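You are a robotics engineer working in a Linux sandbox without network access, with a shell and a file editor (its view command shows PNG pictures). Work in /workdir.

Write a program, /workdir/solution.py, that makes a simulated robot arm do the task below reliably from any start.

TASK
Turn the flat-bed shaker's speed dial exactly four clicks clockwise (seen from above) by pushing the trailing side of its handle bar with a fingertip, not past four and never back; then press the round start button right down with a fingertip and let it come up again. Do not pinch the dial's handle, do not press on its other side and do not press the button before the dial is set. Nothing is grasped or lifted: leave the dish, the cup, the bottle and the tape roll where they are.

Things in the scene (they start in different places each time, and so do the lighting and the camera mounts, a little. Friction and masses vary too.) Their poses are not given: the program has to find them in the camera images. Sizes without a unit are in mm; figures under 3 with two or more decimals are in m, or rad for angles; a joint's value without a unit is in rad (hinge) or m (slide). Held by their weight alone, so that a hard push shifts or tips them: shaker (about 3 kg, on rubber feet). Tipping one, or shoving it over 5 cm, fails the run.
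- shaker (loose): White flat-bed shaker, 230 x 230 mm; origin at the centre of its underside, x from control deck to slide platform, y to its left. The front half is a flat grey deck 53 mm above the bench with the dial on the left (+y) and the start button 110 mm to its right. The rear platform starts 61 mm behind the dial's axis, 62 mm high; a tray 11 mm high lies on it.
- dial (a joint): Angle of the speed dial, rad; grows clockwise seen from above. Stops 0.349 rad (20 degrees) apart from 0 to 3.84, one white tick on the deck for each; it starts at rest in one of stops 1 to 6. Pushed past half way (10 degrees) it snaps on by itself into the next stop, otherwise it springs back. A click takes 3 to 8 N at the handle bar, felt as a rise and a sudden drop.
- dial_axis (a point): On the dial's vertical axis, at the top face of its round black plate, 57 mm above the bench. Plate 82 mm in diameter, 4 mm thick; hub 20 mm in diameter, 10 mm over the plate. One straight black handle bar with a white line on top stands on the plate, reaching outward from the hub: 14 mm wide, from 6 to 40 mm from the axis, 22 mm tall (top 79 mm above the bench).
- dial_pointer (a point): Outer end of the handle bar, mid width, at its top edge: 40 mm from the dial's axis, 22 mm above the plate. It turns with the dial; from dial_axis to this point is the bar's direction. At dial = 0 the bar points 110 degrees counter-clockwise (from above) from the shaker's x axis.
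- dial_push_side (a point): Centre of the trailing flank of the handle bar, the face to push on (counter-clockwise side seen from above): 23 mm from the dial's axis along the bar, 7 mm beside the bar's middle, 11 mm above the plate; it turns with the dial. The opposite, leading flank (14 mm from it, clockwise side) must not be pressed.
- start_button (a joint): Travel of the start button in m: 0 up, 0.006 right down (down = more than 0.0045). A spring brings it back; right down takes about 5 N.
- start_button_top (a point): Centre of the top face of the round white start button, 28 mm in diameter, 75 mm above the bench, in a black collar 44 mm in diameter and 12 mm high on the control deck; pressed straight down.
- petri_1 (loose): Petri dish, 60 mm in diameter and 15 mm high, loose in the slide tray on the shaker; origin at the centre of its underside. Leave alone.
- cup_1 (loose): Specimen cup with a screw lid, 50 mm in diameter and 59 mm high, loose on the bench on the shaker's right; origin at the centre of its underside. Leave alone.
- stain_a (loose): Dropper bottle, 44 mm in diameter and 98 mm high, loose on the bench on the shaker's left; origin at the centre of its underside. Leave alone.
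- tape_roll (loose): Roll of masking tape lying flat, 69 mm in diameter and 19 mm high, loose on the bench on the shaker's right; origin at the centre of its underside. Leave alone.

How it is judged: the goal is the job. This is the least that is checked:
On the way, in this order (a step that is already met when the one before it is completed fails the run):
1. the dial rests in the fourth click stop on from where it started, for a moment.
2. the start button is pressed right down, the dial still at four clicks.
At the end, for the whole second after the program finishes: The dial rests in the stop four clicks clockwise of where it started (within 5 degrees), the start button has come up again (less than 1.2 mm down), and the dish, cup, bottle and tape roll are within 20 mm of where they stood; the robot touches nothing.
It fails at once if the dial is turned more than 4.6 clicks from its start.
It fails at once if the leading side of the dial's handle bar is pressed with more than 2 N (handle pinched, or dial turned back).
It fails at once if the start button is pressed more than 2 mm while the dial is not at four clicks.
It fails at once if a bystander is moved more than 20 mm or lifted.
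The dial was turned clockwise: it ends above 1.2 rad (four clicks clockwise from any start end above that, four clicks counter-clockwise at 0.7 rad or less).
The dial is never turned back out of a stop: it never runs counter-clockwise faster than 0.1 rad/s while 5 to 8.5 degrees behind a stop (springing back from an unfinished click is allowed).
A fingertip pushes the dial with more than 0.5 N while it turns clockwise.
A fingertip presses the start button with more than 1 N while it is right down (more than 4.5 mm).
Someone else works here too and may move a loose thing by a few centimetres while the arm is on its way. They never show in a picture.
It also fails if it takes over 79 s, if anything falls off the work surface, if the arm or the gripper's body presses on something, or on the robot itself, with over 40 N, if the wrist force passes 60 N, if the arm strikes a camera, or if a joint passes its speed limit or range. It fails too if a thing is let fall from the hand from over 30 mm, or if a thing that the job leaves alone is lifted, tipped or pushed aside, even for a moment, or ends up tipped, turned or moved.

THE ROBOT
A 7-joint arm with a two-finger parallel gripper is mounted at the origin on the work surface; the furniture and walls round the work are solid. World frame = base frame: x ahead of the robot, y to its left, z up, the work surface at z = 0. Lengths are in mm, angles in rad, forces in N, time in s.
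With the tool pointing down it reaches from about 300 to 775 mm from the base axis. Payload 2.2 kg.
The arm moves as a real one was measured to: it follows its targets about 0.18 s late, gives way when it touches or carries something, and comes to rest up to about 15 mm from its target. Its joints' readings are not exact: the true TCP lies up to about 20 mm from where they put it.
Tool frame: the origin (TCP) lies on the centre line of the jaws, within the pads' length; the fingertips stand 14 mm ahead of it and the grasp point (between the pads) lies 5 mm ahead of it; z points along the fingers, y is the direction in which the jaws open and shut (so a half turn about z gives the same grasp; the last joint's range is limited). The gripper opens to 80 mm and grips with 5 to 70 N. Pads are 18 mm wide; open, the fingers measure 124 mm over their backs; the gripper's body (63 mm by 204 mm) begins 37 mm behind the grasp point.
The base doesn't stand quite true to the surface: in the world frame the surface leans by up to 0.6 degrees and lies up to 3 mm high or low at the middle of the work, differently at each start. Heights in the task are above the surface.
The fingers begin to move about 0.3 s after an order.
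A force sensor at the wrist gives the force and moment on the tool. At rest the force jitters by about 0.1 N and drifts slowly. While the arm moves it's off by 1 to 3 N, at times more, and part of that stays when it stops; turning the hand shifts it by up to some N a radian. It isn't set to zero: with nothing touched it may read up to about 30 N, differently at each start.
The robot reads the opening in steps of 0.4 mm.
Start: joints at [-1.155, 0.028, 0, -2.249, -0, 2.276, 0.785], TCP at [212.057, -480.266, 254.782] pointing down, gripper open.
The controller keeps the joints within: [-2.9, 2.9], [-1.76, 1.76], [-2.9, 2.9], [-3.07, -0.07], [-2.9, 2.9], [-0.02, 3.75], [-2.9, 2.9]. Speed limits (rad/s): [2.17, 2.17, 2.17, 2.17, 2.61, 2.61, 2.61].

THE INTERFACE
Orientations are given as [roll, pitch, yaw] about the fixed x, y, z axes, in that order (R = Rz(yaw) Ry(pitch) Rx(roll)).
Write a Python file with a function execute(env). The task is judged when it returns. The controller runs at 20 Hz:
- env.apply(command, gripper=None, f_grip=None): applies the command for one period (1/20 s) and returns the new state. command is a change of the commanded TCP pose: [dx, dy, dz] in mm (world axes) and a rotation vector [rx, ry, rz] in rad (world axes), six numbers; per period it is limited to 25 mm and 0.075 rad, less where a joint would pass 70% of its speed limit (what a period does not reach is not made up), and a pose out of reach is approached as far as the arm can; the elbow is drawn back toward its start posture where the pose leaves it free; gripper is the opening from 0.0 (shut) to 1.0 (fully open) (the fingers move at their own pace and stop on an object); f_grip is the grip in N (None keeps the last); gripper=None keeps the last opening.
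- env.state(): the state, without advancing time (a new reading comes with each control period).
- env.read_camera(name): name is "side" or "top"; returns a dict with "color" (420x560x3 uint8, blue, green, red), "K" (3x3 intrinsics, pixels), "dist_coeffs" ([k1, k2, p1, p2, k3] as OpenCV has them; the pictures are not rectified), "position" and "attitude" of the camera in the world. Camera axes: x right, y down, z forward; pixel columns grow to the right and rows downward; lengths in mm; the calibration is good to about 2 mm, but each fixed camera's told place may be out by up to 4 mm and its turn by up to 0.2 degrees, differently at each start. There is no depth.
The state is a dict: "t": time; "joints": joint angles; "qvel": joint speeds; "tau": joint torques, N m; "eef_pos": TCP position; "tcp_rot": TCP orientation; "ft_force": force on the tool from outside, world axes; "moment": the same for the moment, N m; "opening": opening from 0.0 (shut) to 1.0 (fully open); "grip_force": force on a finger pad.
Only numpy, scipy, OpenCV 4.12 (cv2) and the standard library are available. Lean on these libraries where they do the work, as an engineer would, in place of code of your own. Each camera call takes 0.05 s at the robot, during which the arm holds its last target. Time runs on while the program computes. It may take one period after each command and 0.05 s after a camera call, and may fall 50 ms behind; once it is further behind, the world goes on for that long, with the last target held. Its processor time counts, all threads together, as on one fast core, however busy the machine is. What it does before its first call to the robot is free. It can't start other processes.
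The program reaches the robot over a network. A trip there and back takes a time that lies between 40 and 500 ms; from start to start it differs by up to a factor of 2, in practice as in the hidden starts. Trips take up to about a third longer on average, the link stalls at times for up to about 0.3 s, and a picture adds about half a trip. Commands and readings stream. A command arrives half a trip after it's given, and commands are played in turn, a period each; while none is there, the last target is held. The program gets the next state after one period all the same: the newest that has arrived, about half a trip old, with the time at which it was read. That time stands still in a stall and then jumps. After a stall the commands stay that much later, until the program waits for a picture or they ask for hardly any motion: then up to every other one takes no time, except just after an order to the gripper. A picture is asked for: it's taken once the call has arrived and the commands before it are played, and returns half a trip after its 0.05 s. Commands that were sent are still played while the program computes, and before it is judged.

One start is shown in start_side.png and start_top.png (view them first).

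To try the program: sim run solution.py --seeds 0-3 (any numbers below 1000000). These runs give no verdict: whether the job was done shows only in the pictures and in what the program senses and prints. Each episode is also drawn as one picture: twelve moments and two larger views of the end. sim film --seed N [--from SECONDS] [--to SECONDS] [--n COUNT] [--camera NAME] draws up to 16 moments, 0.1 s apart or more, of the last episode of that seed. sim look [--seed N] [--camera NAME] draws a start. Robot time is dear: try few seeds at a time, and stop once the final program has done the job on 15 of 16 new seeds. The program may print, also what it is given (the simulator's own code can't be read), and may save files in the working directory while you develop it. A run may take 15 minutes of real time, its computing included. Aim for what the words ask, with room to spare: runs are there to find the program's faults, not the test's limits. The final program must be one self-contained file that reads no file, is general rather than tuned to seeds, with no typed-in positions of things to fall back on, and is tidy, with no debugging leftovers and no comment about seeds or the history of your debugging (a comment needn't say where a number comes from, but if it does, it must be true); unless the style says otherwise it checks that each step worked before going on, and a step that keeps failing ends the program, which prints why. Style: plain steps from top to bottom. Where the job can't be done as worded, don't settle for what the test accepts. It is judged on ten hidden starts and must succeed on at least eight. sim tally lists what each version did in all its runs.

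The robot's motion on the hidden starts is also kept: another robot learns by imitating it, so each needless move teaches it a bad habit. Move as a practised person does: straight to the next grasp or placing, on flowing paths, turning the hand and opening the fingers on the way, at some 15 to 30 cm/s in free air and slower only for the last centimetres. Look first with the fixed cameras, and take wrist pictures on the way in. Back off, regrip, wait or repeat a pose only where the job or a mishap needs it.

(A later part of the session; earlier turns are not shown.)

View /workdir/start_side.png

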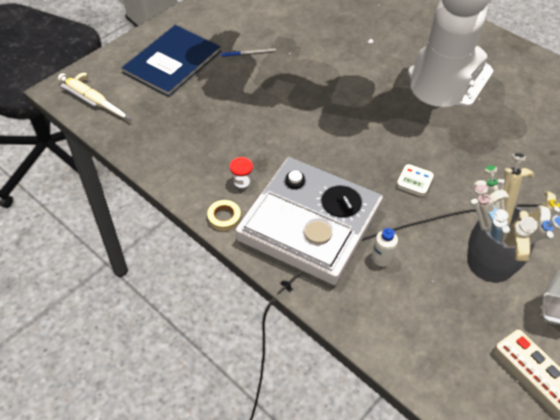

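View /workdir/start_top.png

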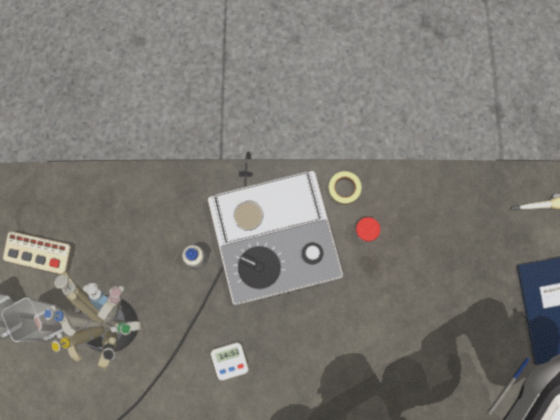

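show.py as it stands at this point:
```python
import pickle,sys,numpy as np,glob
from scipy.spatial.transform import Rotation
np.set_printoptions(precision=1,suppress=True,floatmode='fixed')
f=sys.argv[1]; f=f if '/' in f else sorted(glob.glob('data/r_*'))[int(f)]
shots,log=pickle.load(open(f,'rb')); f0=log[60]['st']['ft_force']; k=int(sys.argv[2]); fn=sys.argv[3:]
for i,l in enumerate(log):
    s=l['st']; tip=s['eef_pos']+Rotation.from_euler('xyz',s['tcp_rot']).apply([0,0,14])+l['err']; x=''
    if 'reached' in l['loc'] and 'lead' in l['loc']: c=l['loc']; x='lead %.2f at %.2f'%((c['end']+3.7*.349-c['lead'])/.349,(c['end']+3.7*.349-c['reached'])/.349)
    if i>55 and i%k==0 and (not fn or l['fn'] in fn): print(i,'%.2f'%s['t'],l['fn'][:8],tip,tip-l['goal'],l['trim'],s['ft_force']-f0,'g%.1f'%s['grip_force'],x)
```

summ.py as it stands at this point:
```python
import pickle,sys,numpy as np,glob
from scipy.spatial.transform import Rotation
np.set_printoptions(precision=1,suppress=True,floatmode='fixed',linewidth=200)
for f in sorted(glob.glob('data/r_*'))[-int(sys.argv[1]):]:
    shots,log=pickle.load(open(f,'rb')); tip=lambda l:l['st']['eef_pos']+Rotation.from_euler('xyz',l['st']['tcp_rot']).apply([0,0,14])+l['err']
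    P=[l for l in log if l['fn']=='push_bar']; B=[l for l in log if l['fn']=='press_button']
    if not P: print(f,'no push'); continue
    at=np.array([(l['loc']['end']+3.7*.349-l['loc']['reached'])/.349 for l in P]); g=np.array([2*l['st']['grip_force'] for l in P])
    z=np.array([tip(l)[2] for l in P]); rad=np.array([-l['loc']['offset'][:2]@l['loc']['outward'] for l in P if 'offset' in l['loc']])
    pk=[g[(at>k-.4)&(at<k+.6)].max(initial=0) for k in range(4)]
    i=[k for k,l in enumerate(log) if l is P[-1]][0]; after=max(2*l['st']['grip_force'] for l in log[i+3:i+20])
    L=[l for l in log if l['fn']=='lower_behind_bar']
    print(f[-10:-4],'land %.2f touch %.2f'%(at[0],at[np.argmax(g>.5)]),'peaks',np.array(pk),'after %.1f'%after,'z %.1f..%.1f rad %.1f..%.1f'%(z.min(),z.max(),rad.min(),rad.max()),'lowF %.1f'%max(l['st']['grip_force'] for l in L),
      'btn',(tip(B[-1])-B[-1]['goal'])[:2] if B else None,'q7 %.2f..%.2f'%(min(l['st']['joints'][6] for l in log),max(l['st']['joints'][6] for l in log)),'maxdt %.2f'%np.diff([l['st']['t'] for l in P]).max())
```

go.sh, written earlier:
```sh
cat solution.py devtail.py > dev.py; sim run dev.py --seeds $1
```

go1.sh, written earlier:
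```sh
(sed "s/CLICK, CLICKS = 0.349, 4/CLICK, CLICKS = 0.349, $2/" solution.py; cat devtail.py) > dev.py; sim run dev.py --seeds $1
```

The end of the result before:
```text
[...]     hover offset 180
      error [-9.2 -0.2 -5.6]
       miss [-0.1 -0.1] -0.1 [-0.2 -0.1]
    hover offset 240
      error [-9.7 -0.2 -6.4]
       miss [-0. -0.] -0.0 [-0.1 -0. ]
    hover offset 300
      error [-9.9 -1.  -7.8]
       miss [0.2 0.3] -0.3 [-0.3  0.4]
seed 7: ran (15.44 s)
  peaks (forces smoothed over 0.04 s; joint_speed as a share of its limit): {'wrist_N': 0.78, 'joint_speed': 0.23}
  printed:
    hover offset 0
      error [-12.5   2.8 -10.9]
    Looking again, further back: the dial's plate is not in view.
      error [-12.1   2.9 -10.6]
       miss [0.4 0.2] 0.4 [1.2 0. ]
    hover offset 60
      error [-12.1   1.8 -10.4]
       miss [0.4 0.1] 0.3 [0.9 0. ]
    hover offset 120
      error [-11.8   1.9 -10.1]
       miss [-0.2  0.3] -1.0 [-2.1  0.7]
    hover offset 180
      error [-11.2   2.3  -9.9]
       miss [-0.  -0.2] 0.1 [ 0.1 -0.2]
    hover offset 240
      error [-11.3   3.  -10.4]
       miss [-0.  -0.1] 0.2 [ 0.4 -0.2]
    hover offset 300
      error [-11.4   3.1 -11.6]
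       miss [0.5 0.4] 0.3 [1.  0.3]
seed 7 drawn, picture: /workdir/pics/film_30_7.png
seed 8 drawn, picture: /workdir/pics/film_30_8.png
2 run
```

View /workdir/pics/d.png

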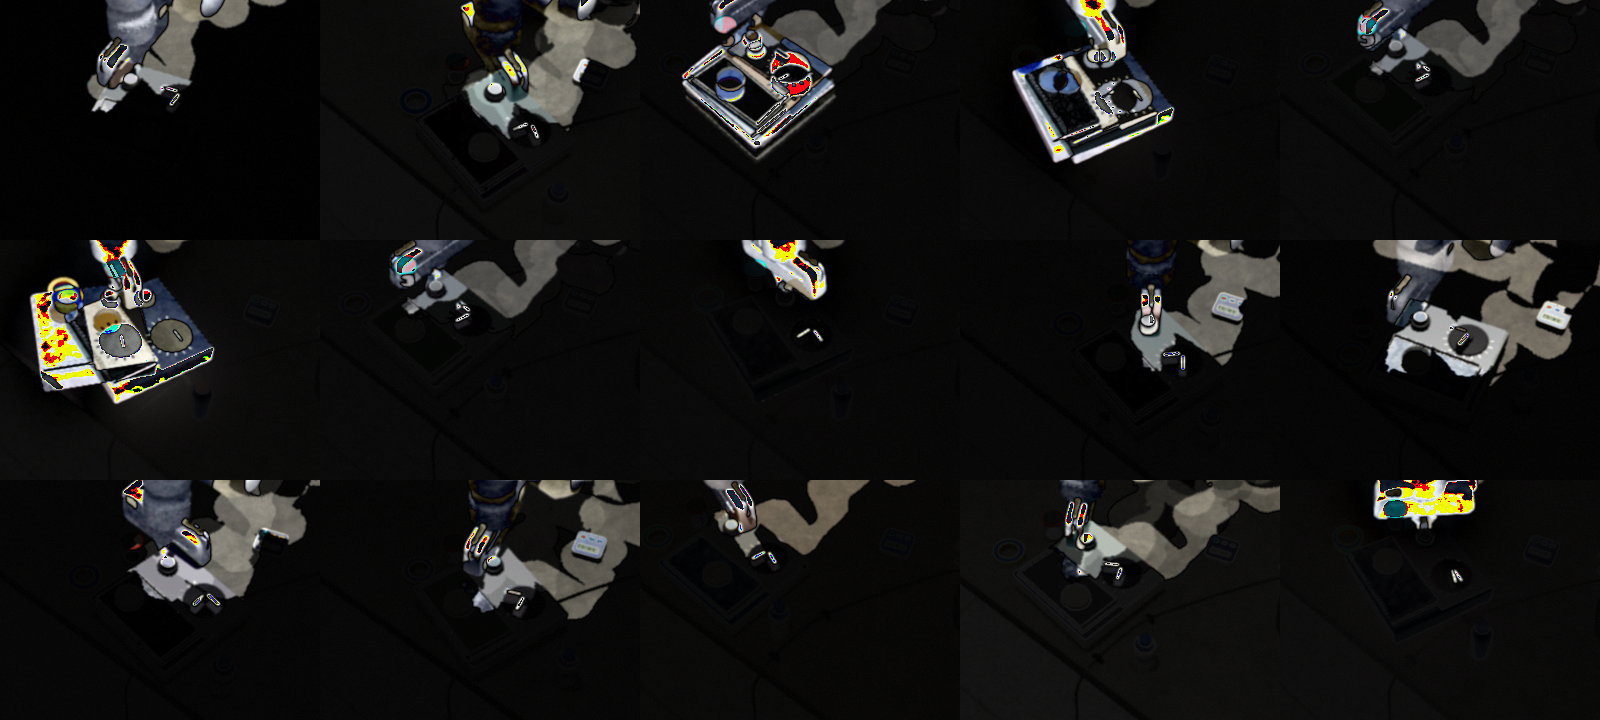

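```bash
cd /workdir; sh go1.sh 16 3 | grep -v -E "drawn|data/"; python3 show.py -1 2 push_bar comes_loose nudge_loose move | awk '$1>140 && $1<215' | cut -d' ' -f1,3-;  sh go.sh 6,11 | grep -v -E "drawn|data/"; python3 summ.py 2; cat solution.py
```

```text
seed 16: ran (15.07 s)
  peaks (forces smoothed over 0.04 s; joint_speed as a share of its limit): {'wrist_N': 14.22, 'joint_speed': 0.33}
  printed:
      error [-7.   1.6 -9.2]
      seen: moved [ 0.1 -0. ] bar 0.2 at [528.  30.] bar 24
      seen: moved [-0.1 -0. ] bar -0.5 at [528.  30.] bar -37
    The dial stands 3.03 clicks from its start.
    The button went down 8.2 mm under 12.3 N, to a height of 71.4 mm.
    Done.
1 run
142 push_bar [567.4  52.6  68.4] [ 2.5 11.4  0.4] [1.2 1.1 0.6] [ 2.1  1.4 -1.3] g1.5 lead 3.09 at 2.07
144 push_bar [567.8  48.7  68.5] [1.7 9.2 0.5] [0.4 1.1 0.6] [ 1.2  0.0 -0.8] g0.5 lead 3.22 at 2.30
146 push_bar [568.2  43.4  68.5] [0.2 5.7 0.5] [-0.1  1.1  0.5] [ 0.2 -1.7 -0.5] g0.0 lead 3.35 at 2.65
148 push_bar [568.6  41.4  68.5] [-0.5  5.2  0.5] [-0.2  1.2  0.4] [ 0.7  2.6 -1.3] g1.5 lead 3.44 at 3.03
150 push_bar [569.8  41.1  68.6] [0.5 6.2 0.6] [-0.5  1.2  0.3] [ 1.3  1.0 -0.6] g1.8 lead 3.54 at 3.00
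152 push_bar [571.2  40.8  68.5] [2.1 7.1 0.5] [-0.5  1.2  0.3] [-0.2  1.5  0.3] g1.7 lead 3.63 at 3.01
154 push_bar [571.9  40.5  68.6] [3.4 8.0 0.6] [-0.5  1.2  0.3] [ 0.6  2.4 -0.7] g1.9 lead 3.72 at 3.01
156 push_bar [572.2  39.8  68.6] [4.1 8.3 0.6] [-0.5  1.2  0.3] [ 2.2  1.3 -0.6] g1.8 lead 3.81 at 3.03
158 push_bar [572.3  38.0  68.7] [4.2 7.7 0.7] [-0.5  1.2  0.3] [ 0.8  0.6 -0.8] g1.1 lead 3.88 at 3.11
160 push_bar [572.1  35.6  68.6] [3.3 6.3 0.6] [-1.2  1.5  0.2] [ 1.0 -0.5 -0.5] g0.5 lead 3.95 at 3.26
162 push_bar [571.7  32.6  68.4] [2.2 4.5 0.4] [-1.8  1.8  0.1] [-0.2 -1.7 -0.8] g0.0 lead 4.00 at 3.46
164 push_bar [571.5  29.3  68.4] [2.0 2.1 0.4] [-2.2  2.0 -0.0] [-0.2 -1.3 -0.4] g0.0 lead 4.06 at 3.68
166 move [571.4  27.0  68.1] [ 2.2 -2.6 -0.4] [-1.9  1.7 -0.0] [ 0.4 -0.4 -0.3] g0.6 
168 move [571.4  26.9  68.0] [ 2.8 -7.3 -5.3] [-1.7  1.5 -0.0] [ 1.2 -0.9  0.3] g0.8 
170 move [571.4  27.4  68.0] [  3.7  -9.6 -15.2] [-1.4  1.3 -0.0] [-0.4 -1.7 -0.5] g0.2 
172 move [571.0  30.4  68.2] [  5.5  -4.7 -27.9] [-1.2  1.1 -0.0] [-0.8 -2.0 -0.1] g0.0 
174 move [570.5  35.4  71.7] [  9.8  10.3 -35.1] [-1.1  1.0 -0.0] [-0.9 -0.6 -0.9] g0.0 
176 move [570.0  38.6  80.6] [ 15.7  28.0 -31.8] [-0.9  0.8 -0.0] [ 0.0  0.4 -0.8] g0.0 
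178 move [568.3  35.7  93.0] [ 20.9  41.3 -21.9] [-0.8  0.7 -0.0] [ 0.5 -0.1 -0.6] g0.0 
180 move [564.5  25.5 104.3] [ 24.0  47.4 -11.2] [-0.7  0.6 -0.0] [-0.7 -0.7  0.1] g0.0 
182 move [558.6   9.2 111.5] [24.7 46.7 -3.4] [-0.6  0.5 -0.0] [ 1.0 -1.9 -0.4] g0.0 
184 move [551.0  -9.6 114.2] [23.0 42.2  0.7] [-0.5  0.5 -0.0] [-0.5 -0.8  1.1] g0.0 
186 move [542.5 -27.7 114.1] [19.6 36.2  2.7] [-0.4  0.4 -0.0] [-0.6 -2.1 -1.2] g0.0 
188 move [534.6 -43.8 112.7] [15.6 29.4  4.1] [-0.4  0.4 -0.0] [-0.1 -0.4 -0.2] g0.0 
190 move [528.1 -57.5 110.7] [11.4 21.0  5.5] [-0.3  0.3 -0.0] [-1.3 -2.3 -1.6] g0.0 
192 move [523.0 -68.4 108.2] [ 6.6 11.1  5.2] [-0.3  0.3 -0.0] [-0.7 -1.8 -0.0] g0.0 
seed 6: ran (17.47 s)
  peaks (forces smoothed over 0.04 s; joint_speed as a share of its limit): {'wrist_N': 14.14, 'joint_speed': 0.46}
  printed:
      error [-7.3  8.3 -9.2]
      seen: moved [0. 0.] bar -0.0 at [526.  15.] bar -16
    The dial stuck and came loose with a nudge of 13 mm.
      seen: moved [-0.  -0.1] bar -0.1 at [526.  15.] bar -96
    The dial stands 4.00 clicks from its start.
    The button went down 7.4 mm under 11.8 N, to a height of 71.0 mm.
    Done.
seed 11: ran (26.88 s)
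  peaks (forces smoothed over 0.04 s; joint_speed as a share of its limit): {'wrist_N': 16.38, 'joint_speed': 0.33}
  printed:
      error [-2.6  3.  -4. ]
      seen: moved [0.2 0.1] bar 0.3 at [522.  59.] bar 72
    The dial stuck and came loose with a nudge of 19 mm.
    The dial stuck and came loose with a nudge of 25 mm.
    The dial stuck and came loose with a nudge of 25 mm.
    The dial stuck and came loose with a nudge of 13 mm.
      seen: moved [-0.2 -0.1] bar -1.4 at [522.  59.] bar -9
    The dial stands 4.07 clicks from its start.
    The button went down 7.7 mm under 11.8 N, to a height of 69.7 mm.
    Done.
2 run
641624 land -0.69 touch -0.02 peaks [6.7 3.9 4.7 4.5] after 0.0 z 66.1..71.7 rad -2.3..4.1 lowF 0.0 btn [ 1.4 -0.0] q7 0.28..2.33 maxdt 1.30
654547 land -0.44 touch 0.00 peaks [7.3 7.0 6.6 6.8] after 2.9 z 65.6..73.0 rad -8.6..3.9 lowF 0.0 btn [ 3.0 -0.4] q7 -0.06..0.81 maxdt 2.65
"""Turn the shaker's speed dial four clicks clockwise, then press its start button.

The shut fingers are the pushing tool. The joint readings misplace them by more than a
click's length, so the hand pauses once over the dial, where the cameras measure where it
really is. Lengths are in mm, angles in rad (counter-clockwise), forces in N.
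"""
from collections import namedtuple

import cv2
import numpy as np
from scipy.interpolate import BPoly
from scipy.ndimage import map_coordinates
from scipy.optimize import least_squares
from scipy.spatial.transform import Rotation

# The shaker. Its dial shows as a dark disc lying on the deck.
DISC_Z, DISC_R = 53.5, 43.0
PLATE_Z = 57.0
BAR_TOP, BAR_LENGTH, BAR_HALF_WIDTH = 79.0, 40.0, 7.0
BUTTON_TOP, BUTTON_R, COLLAR_R, BUTTON_TRAVEL, BUTTON_DISTANCE = 75.0, 14.0, 22.0, 6.0, 110.0
CLICK, CLICKS = 0.349, 4

# The robot.
PERIOD = 0.05
LAG_PERIODS = 5                     # from a command to the reading that shows it, about
TIP_AHEAD = 14.0                    # fingertips ahead of the TCP
TIP_HALF_X, TIP_HALF_Y = 9.0, 15.0  # half size of the shut fingertips
LAST_JOINT_LIMIT = 2.75
# Joint friction: what the command must lead by (x, y, z) when the arm reaches out or down, and when it swings left.
FRICTION_LEAD = np.array([[6.0, 0.0, -2.5], [0.0, 2.5, 0.0]])

# The motion. Heights are those of the fingertips.
LOOK_Z = 120.0
CLEAR_Z = BAR_TOP + 16.0
PUSH_Z = PLATE_Z + 11.0
PUSH_RADIUS = 42.0                  # where along the bar the fingertip's corner pushes
CORNER_LEAD = 0.1                   # turn of the hand that puts its outer corner ahead
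RUN_UP = 0.28                       # angle behind the bar at which the finger comes down
SLOW_TURN, FAST_TURN = 0.2, 0.45    # rad/s
CLICK_LOAD, STUCK_LOAD = 4.5, 6.5   # at the end of the bar: the most a click takes, and clearly more
NUDGES = (7, 13, 19, 25, 31, 37)
PRESS_FORCE = 9.0                   # well over the button's spring
MAX_FORCE = 26.0
ATTEMPTS = 3

# Dial axis (x, y), the bar's direction now and four clicks on from its start, button (x, y).
Shaker = namedtuple("Shaker", "dial bar set_bar button")


class StepFailed(Exception):
    """A step did not work; the message says why."""


def wrap(angle):
    return (angle + np.pi) % (2 * np.pi) - np.pi


def direction(vector):
    return np.arctan2(vector[1], vector[0])


def turned(vector, angle):
    return Rotation.from_euler("z", angle).apply([*vector, 0.0])[:2]


def polar(centre, radius, angle, z):
    """World points at the given radii and angles round a centre, at height z."""
    return np.stack(np.broadcast_arrays(centre[0] + radius * np.cos(angle),
                                        centre[1] + radius * np.sin(angle), z), axis=-1)


# ---------------------------------------------------------------- seeing the shaker

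class View:
    """One grey picture with its calibration; `shift` corrects the camera's told place."""

    def __init__(self, env, name, shift=(0.0, 0.0)):
        shot = env.read_camera(name)
        self.grey = cv2.cvtColor(shot["color"], cv2.COLOR_BGR2GRAY).astype(np.float32)
        self.K = np.asarray(shot["K"], float)
        self.distortion = np.asarray(shot["dist_coeffs"], float)
        self.position = np.asarray(shot["position"], float) + [*shift, 0.0]
        self.axes = Rotation.from_euler("xyz", shot["attitude"]).as_matrix()

    def project(self, points):
        local = (points - self.position) @ self.axes
        pixels, _ = cv2.projectPoints(local.reshape(-1, 3), np.zeros(3), np.zeros(3),
                                      self.K, self.distortion)
        return pixels.reshape(*local.shape[:-1], 2)

    def at_pixels(self, pixels):
        return map_coordinates(self.grey, [pixels[..., 1], pixels[..., 0]], order=1, mode="nearest")

    def at_points(self, points):
        return self.at_pixels(self.project(points))

    def aim(self, z):
        """Where the optical axis meets the height z."""
        axis = self.axes[:, 2]
        return (self.position + axis * (z - self.position[2]) / axis[2])[:2]


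def disc_scores(view, centre, reach, z, radius, surround, step):
    """Places near `centre` at height z, and how much each looks like a bright disc in a dark ring."""
    rim = int(surround / step)
    distance = step * np.hypot(*np.mgrid[-rim:rim + 1, -rim:rim + 1])
    half = rim + int(reach / step)
    places = centre + step * np.mgrid[-half:half + 1, -half:half + 1].transpose(1, 2, 0)
    plan = view.at_points(np.dstack([places, np.full(places.shape[:2], z)]))
    scores = cv2.matchTemplate(plan, np.float32(distance <= radius), cv2.TM_CCOEFF_NORMED,
                               mask=np.float32(distance <= surround))
    return places[rim:-rim, rim:-rim].reshape(-1, 2), np.nan_to_num(scores, posinf=0, neginf=0).ravel()


def fit_rim(view, centre, z, radius, outward_rise):
    """Refine a disc's centre from its rim; also gives the share of the rim that was seen."""
    angles = np.linspace(0, 2 * np.pi, 72, endpoint=False)
    radii = radius + np.arange(-5, 5.1, 0.5)
    for _ in range(2):
        rise = outward_rise * np.gradient(view.at_points(polar(centre, radii, angles[:, None], z)), axis=1)
        weight = np.clip(rise - 0.6 * rise.max(axis=1, keepdims=True), 1e-9, None)
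        rim = polar(centre, weight @ radii / weight.sum(axis=1), angles, z)[:, :2]
        fit = least_squares(lambda c: np.linalg.norm(rim - c, axis=1) - radius, centre,
                            loss="cauchy", f_scale=0.5)
        centre = fit.x
    return centre, np.mean(np.abs(fit.fun) < 1.2)


def find_dial(view, near, reach, bar_between=(-np.pi, np.pi)):
    """The dial's axis and the direction of the white line on its bar."""
    places, scores = disc_scores(view, near, reach, DISC_Z, DISC_R, DISC_R + 10, step=3.0)
    dial, seen = fit_rim(view, places[scores.argmin()], DISC_Z, DISC_R, outward_rise=1)
    if seen < 0.5:
        raise StepFailed("the dial's plate is not in view")

    angles = np.arange(*bar_between, 0.015)
    line = polar(dial, np.arange(12.0, 36.0), angles[:, None], BAR_TOP)
    aside = polar((0, 0), 5.0, angles[:, None] + np.pi / 2, 0.0)
    beside = np.maximum(view.at_points(line + aside), view.at_points(line - aside))
    contrast = (view.at_points(line) - beside).mean(axis=1)
    if contrast.max() < 20:
        raise StepFailed("the line on the dial's bar is not in view")
    weight = np.clip(contrast - 0.5 * contrast.max(), 0, None)
    weight[np.abs(angles - angles[contrast.argmax()]) > CLICK] = 0
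    return dial, np.average(angles, weights=weight)


def find_button(view, dial):
    places, scores = disc_scores(view, dial, BUTTON_DISTANCE + 8, BUTTON_TOP, BUTTON_R, COLLAR_R - 2, step=2.0)
    scores[np.abs(np.linalg.norm(places - dial, axis=1) - BUTTON_DISTANCE) > 6] = 0
    if scores.max() < 0.6:
        raise StepFailed("the start button is not in view")
    return fit_rim(view, places[scores.argmax()], BUTTON_TOP, BUTTON_R, outward_rise=-1)[0]


def survey(env):
    """The shaker as the side camera places it, the shift that makes the top camera agree,
    and the direction from the dial to the side camera."""
    top, side = View(env, "top"), View(env, "side")
    dial_from_top, bar_from_top = find_dial(top, top.aim(DISC_Z), reach=330)
    dial, bar = find_dial(side, dial_from_top, reach=60)
    if abs(wrap(bar - bar_from_top)) > CLICK / 3:
        raise StepFailed("the cameras disagree about the dial's setting")
    top_shift = dial - dial_from_top
    button = find_button(top, dial_from_top) + top_shift
    return Shaker(dial, bar, bar - CLICKS * CLICK, button), top_shift, direction(side.position[:2] - dial)


# ---------------------------------------------------------------- seeing the hand

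def cap_edges():
    """Rim of the dark cap on top of the wrist, in the tool frame with the last joint at 45 degrees:
    points, steps to their brighter side, and whether that side is surely brighter."""
    angles = np.linspace(-np.pi, np.pi, 48, endpoint=False)
    harmonics = np.cos(np.outer(angles, np.arange(6)))
    radius = harmonics @ [33.85, 0.0, 0.6, 0.43, 0.0, 0.0]
    height = harmonics @ [-277.0, 7.88, 1.97, 0.9, 0.5, 0.6]
    return polar((0, 0), radius, angles, height), polar((0, 0), 1.8, angles, 0.0), np.full(48, True)


def finger_edges():
    """Edges of the shut fingers seen from the tool's +x side, in the same form as `cap_edges`."""
    edges = []
    for s in (-1, 1):
        edges += [([9, 8 * s, z], [0, 2 * s, 0], True) for z in range(-14, 11, 2)]        # pad | finger
        edges += [([17.5, y * s, -32], [0, 0, -3], True) for y in np.arange(0.5, 5)]      # pad | body
        edges += [([9, 14.5 * s, z], [0, -2 * s, 0], False) for z in range(0, 13, 3)]     # finger's back
        edges += [([9, y * s, TIP_AHEAD], [0, 0, -3], False) for y in (10.5, 11.5, 12.5)]  # finger's end
        edges += [([17.5, y * s, -32], [0, 0, -3], False) for y in range(32, 80, 5)]      # body's edge
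    return tuple(np.array(column) for column in zip(*edges))


def match_edges(view, edges, origin, rotation, reach, what):
    """The pixel at which a part's middle is seen, searched within `reach` pixels of where its pose puts it.
    Returns that middle, placed by the pose, and the pixel."""
    points, steps, sure = edges
    bright = view.project(origin + rotation.apply(points + steps))
    dark = view.project(origin + rotation.apply(points - steps))
    best = np.zeros(2)
    for count, step in ((reach, 1.0), (10, 0.1)):
        shifts = best + step * np.mgrid[-count:count + 1, -count:count + 1].reshape(2, -1).T
        contrast = view.at_pixels(bright + shifts[:, None]) - view.at_pixels(dark + shifts[:, None])
        contrast = np.where(sure, contrast, np.abs(contrast))
        scores = (contrast / (np.abs(contrast) + 50)).mean(axis=1)
        best = shifts[scores.argmax()]
    if scores.max() < 0.2:
        raise StepFailed(f"{what} not in view")
    middle = origin + rotation.apply(points.mean(axis=0))
    return middle, view.project(middle) + best


def reading_error(top, side, state):
    """True place of the fingertips minus what the joints say. The wrist's cap, seen by
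    both cameras, gives the height; the fingers in the side picture then give x and y."""
    tcp = np.asarray(state["eef_pos"])
    tool = Rotation.from_euler("xyz", state["tcp_rot"])
    wrist = tool * Rotation.from_euler("z", np.pi / 4 - state["joints"][6])

    cap, cap_in_top = match_edges(top, cap_edges(), tcp, wrist, 22, "the wrist's cap is")
    cap, cap_in_side = match_edges(side, cap_edges(), tcp, wrist, 22, "the wrist's cap is")
    fit = least_squares(lambda e: np.r_[top.project(cap + e) - cap_in_top, side.project(cap + e) - cap_in_side],
                        np.zeros(3))
    if np.linalg.norm(fit.fun) > 4:
        raise StepFailed("the cameras disagree about where the wrist is")
    error = fit.x

    fingers, pixel = match_edges(side, finger_edges(), tcp + error, tool, 10, "the fingers are")
    slide = least_squares(lambda d: side.project(fingers + [*d, 0.0]) - pixel, np.zeros(2)).x
    return error + [*slide, 0.0]


# ---------------------------------------------------------------- moving

class Arm:
    """Steers the fingertips, pointing down. Joint friction holds them some mm short of the
    command, so the command leads in the direction of travel and a trim takes up the rest."""

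    def __init__(self, env):
        self.env = env
        self.states = [env.state()]
        self.error = np.zeros(3)    # true place minus reading
        self.trim = np.zeros(3)
        self.heading = np.zeros(2)  # latest sense of reaching and of swinging, -1 to 1
        self.sent = self.goal = np.asarray(self.state["eef_pos"]) - [0, 0, TIP_AHEAD]
        self.yaw = self.state["tcp_rot"][2]

    @property
    def state(self):
        return self.states[-1]

    @property
    def tip(self):
        ahead = Rotation.from_euler("xyz", self.state["tcp_rot"]).apply([0, 0, TIP_AHEAD])
        return self.state["eef_pos"] + ahead + self.error

    @property
    def finger_load(self):
        """Push on the shut fingers, which their two pads share, with brief knocks left out."""
        return 2 * min(state["grip_force"] for state in self.states[-2:])

    def force(self, periods=2):
        return np.mean([state["ft_force"] for state in self.states[-periods:]], axis=0)

    def set_error(self, error):
        self.goal = self.goal + error - self.error
        self.error = error

    def correct(self, offset):
        self.trim = np.clip(self.trim + 1.8 * PERIOD * np.clip(offset, -5, 5), -12, 12)

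    def step(self, goal, yaw, extra=0.0):
        """One control period towards a pose, with the fingers shut; `extra` is added to the command."""
        goal = np.array(goal, float)
        dx, dy, dz = goal - self.goal
        self.heading = np.clip(self.heading + np.clip([dx - dz, dy], -0.4, 0.4), -1, 1)
        command = goal - self.error + self.heading @ FRICTION_LEAD + self.trim + extra
        fingers = {"gripper": 0.0, "f_grip": 40.0} if len(self.states) == 1 else {}
        self.states.append(self.env.apply([*(command - self.sent), 0.0, 0.0, yaw - self.yaw], **fingers))
        self.sent, self.goal, self.yaw = command, goal, yaw

    def move(self, points, yaw, speed, end_speed=0.0):
        """Follow the Bezier curve from the present goal over the control points, turning on the way."""
        curve = BPoly(np.array([self.goal, *points])[:, None], [0, 1])(np.linspace(0, 1, 100))
        along = np.r_[0, np.cumsum(np.linalg.norm(np.diff(curve, axis=0), axis=1))]
        start_yaw = self.yaw
        duration = max(along[-1] / speed, abs(yaw - start_yaw) / 0.9, 0.6)
        for u in np.linspace(0, 1, int(duration / PERIOD) + 2)[1:]:
            ease = u * u * (3 - 2 * u)
            distance = along[-1] * ease + end_speed * duration * u * u * (u - 1)
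            self.trim *= 0.93
            self.step([np.interp(distance, along, axis) for axis in curve.T], start_yaw + (yaw - start_yaw) * ease)

    def settle(self):
        """Hold the goal until the hand has all but stopped."""
        for period in range(30):
            self.step(self.goal, self.yaw)
            before, now = self.states[-3], self.state
            moved = np.linalg.norm(np.subtract(now["eef_pos"], before["eef_pos"]))
            if period >= LAG_PERIODS and moved < 8.0 * (now["t"] - before["t"]):
                break


# ---------------------------------------------------------------- the steps

def updated(shaker, dial, bar):
    """The shaker as seen again. If it has been moved, the bar tells how far it was turned."""
    turn = wrap(bar - shaker.bar) if np.linalg.norm(dial - shaker.dial) > 4 else 0.0
    return Shaker(dial, shaker.bar + wrap(bar - shaker.bar), shaker.set_bar + turn,
                  dial + turned(shaker.button - shaker.dial, turn))


def look_from_above(arm, shaker, top_shift, facing):
    """Pause over the dial with the fingers facing the side camera; measure the hand, and the
    shaker again in case it was moved meanwhile."""
    spot = shaker.dial
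    for _ in range(ATTEMPTS):
        arm.move([[*spot, LOOK_Z]], facing, speed=220)
        arm.settle()
        top, side = View(arm.env, "top", top_shift), View(arm.env, "side")
        try:
            arm.set_error(reading_error(top, side, arm.env.state()))
        except StepFailed as failure:
            print(f"Looking again, nearer the camera: {failure}.")
            spot = spot + turned([25, 0], facing)
            continue
        try:
            return updated(shaker, *find_dial(side, shaker.dial, 80, (shaker.bar - 0.7, shaker.bar + 0.7)))
        except StepFailed as failure:
            print(f"Looking again, further back: {failure}.")
            spot = spot - turned([40, 0], facing)
    raise StepFailed("the hand and the dial could not be seen together")


def push_pose(dial, bar):
    """Where the fingertips are when their outer corner touches the trailing flank of a bar pointing along `bar`."""
    corner = dial + turned([PUSH_RADIUS, BAR_HALF_WIDTH], bar)
    return np.array([*(corner - turned([TIP_HALF_X, -TIP_HALF_Y], bar - CORNER_LEAD)), PUSH_Z])


def bar_at_finger(arm, dial, flip):
    """Direction of a bar whose trailing flank just touches the finger where it is now."""
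    yaw = arm.state["tcp_rot"][2] - flip
    face = np.array([turned([x, -TIP_HALF_Y], yaw) for x in np.linspace(-TIP_HALF_X, TIP_HALF_X, 19)])
    face += arm.tip[:2] - dial
    radius = np.linalg.norm(face, axis=1)
    bars = wrap(direction(face.T) - np.arcsin(BAR_HALF_WIDTH / np.maximum(radius, BAR_HALF_WIDTH)))
    if radius.min() > BAR_LENGTH:
        raise StepFailed("the finger has slid off the end of the bar")
    return bars[radius <= BAR_LENGTH].min()


def hand_flip(arm, shaker):
    """Half a turn of the hand if the last joint could not otherwise follow the bar to its end."""
    last_joint = arm.state["joints"][6] + arm.yaw - (shaker.set_bar - CORNER_LEAD)
    return np.pi if last_joint > LAST_JOINT_LIMIT else 0.0


def lower_behind_bar(arm, shaker, flip):
    """Bring the fingertips down a little behind the trailing flank; False if they meet something."""
    spot = push_pose(shaker.dial, shaker.bar + RUN_UP)[:2]
    arm.move([[*spot, arm.goal[2]], [*spot, CLEAR_Z]], shaker.bar - CORNER_LEAD + flip, speed=80, end_speed=35)
    forces = []
    for period in range(60):
        forces.append(arm.force()[2])
        if forces[-1] - np.median(forces) > 5:
            break
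        if arm.tip[2] < PUSH_Z + 7:
            return True
        if period >= LAG_PERIODS:
            arm.correct([*(spot - arm.tip[:2]), PUSH_Z - arm.tip[2] if arm.goal[2] == PUSH_Z else 0.0])
        arm.step([*spot, max(arm.goal[2] - 35 * PERIOD, PUSH_Z)], arm.yaw)
    print("The finger met something on its way down.")
    return False


def nudge_loose(arm, dial, flip, pose):
    """Free a dial that sticks; False if it stays stuck. A harder steady push would slide the
    shaker, and wind up the soft arm so far that it shot through the next stop. A short nudge
    loads a held bar but can't carry the arm far, and its downward slant keeps the shaker in place."""
    stuck_at = bar_at_finger(arm, dial, flip)
    slant = np.array([*turned([0, -1], stuck_at), -0.5])

    def comes_loose(within):
        until = arm.state["t"] + within
        while arm.state["t"] < until:
            arm.step(*pose)
            if stuck_at - bar_at_finger(arm, dial, flip) > 0.3 * CLICK:
                return True
        return False

    if comes_loose(within=0.25):
        return True
    for size in NUDGES:
        for share in (0.5, 1.0, 0.5):
            arm.step(*pose, extra=share * size * slant)
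        if comes_loose(within=0.5):
            print(f"The dial stuck and came loose with a nudge of {size} mm.")
            return True
    return False


def push_bar(arm, shaker, flip, short_by):
    """Sweep round the dial's axis until the finger is `short_by` from the wanted stop, which is
    past the point where the bar snaps on by itself. Returns where the finger got to."""
    end = shaker.set_bar + short_by
    on_arc = shaker.bar + RUN_UP
    leads = [on_arc]  # the commanded bar directions so far
    free = arm.force(4)
    while True:
        reached = bar_at_finger(arm, shaker.dial, flip)
        if reached <= end:
            return reached
        if arm.finger_load < 3:
            offset = push_pose(shaker.dial, reached) - arm.tip
            outward = turned([1, 0], reached)
            arm.correct([*((offset[:2] @ outward) * outward), offset[2]])

        stuck = arm.finger_load > STUCK_LOAD
        if stuck:
            lead = leads[-LAG_PERIODS:][0]  # the command that caused this load
        elif arm.finger_load > CLICK_LOAD:
            lead = leads[-1] - SLOW_TURN * PERIOD
        else:
            lead = leads[-1] - np.clip(1.3 * (reached - end), SLOW_TURN, FAST_TURN) * PERIOD
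        leads.append(lead)

        # The command follows the arc while the bar gives, and leads along the tangent while it holds.
        on_arc = max(lead, min(reached - 0.2, on_arc))
        ahead = turned([0, (lead - on_arc) * BAR_LENGTH], on_arc)
        pose = (push_pose(shaker.dial, on_arc) + [*ahead, 0.0],
                np.clip(on_arc, shaker.set_bar, shaker.bar) - CORNER_LEAD + flip)
        blocked = lead < end - 2 * CLICK or np.linalg.norm(arm.force() - free) > MAX_FORCE
        if blocked or (stuck and not nudge_loose(arm, shaker.dial, flip, pose)):
            print("The dial does not give way.")
            return reached
        arm.step(*pose)


def lift_to_button(arm, shaker, reached):
    """Ease off the bar, rise over it and stop above the button."""
    away = push_pose(shaker.dial, reached + RUN_UP)
    above = [*away[:2], CLEAR_Z + 25]
    arm.move([away, above, above, [*shaker.button, CLEAR_Z + 25], [*shaker.button, CLEAR_Z + 8]],
             arm.yaw, speed=120)
    for _ in range(4):
        arm.step(arm.goal, arm.yaw)


def read_dial(arm, shaker):
    """The dial as the side camera sees it after a push; the hand rises if it is in the way."""
    for _ in range(ATTEMPTS):
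        try:
            return find_dial(View(arm.env, "side"), shaker.dial, 80, (shaker.set_bar - 0.7, shaker.bar + 0.7))
        except StepFailed as failure:
            print(f"Looking again, with the hand higher: {failure}.")
            arm.move([arm.goal + [0, 0, 40]], arm.yaw, speed=100)
            arm.settle()
    raise StepFailed("the dial's setting could not be checked")


def set_dial(arm, shaker, top_shift, facing):
    """Push the dial on until the side camera shows it in the fourth stop; ends above the button."""
    short_by = 0.3 * CLICK
    for _ in range(ATTEMPTS):
        shaker = look_from_above(arm, shaker, top_shift, facing)
        flip = hand_flip(arm, shaker)
        if not lower_behind_bar(arm, shaker, flip):
            arm.move([[*arm.goal[:2], LOOK_Z]], arm.yaw, speed=100)
            continue
        reached = push_bar(arm, shaker, flip, short_by)
        lift_to_button(arm, shaker, reached)
        dial, bar = read_dial(arm, shaker)
        left = wrap(bar - shaker.set_bar) / CLICK
        shaker = updated(shaker._replace(bar=shaker.set_bar + round(left) * CLICK), dial, bar)
        print(f"The dial stands {CLICKS - left:.2f} clicks from its start.")
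        if round(left) == 0:
            return shaker
        if left < 0:
            raise StepFailed("the dial went past four clicks and must not be turned back")
        short_by -= 0.15 * CLICK
    raise StepFailed("the dial could not be set")


def press_button(arm, button):
    """Press until the button has travelled and the force rises at its bottom, then lift clear.
    True if that was felt at about the right height."""
    bottom = BUTTON_TOP - BUTTON_TRAVEL
    if np.linalg.norm(arm.goal[:2] - button) > 3:
        arm.move([[*button, LOOK_Z], [*button, CLEAR_Z + 8]], arm.yaw, speed=150)
    free, pad_free = arm.force(4)[2], arm.state["grip_force"]
    untouched, force, down = arm.tip[2], 0.0, False
    while not down and force < MAX_FORCE and arm.goal[2] > bottom - 45:
        if arm.state["grip_force"] < pad_free + 0.3 and force < 4:
            untouched = arm.tip[2]
            arm.correct([*(button - arm.tip[:2]), 0.0])
        arm.step([*button, arm.goal[2] - PERIOD * (40 if arm.goal[2] > BUTTON_TOP else 22)], arm.yaw)
        force = arm.force()[2] - free
        down = force > PRESS_FORCE and untouched - arm.tip[2] > 0.8 * BUTTON_TRAVEL
    for _ in range(3):
        arm.step(arm.goal, arm.yaw)
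    force, height = arm.force()[2] - free, arm.tip[2]
    arm.move([[*button, LOOK_Z]], arm.yaw, speed=100)
    arm.settle()
    print(f"The button went down {untouched - height:.1f} mm under {force:.1f} N, to a height of {height:.1f} mm.")
    return down and abs(height - bottom) < 7


def execute(env):
    try:
        shaker, top_shift, facing = survey(env)
        arm = Arm(env)
        shaker = set_dial(arm, shaker, top_shift, facing)
        for attempt in range(1, ATTEMPTS + 1):
            if press_button(arm, shaker.button):
                print("Done.")
                return
            if attempt < ATTEMPTS:
                shaker = look_from_above(arm, shaker, top_shift, facing)
        raise StepFailed("the button was not felt to go right down")
    except StepFailed as failure:
        print(f"Stopped: {failure}.")
```

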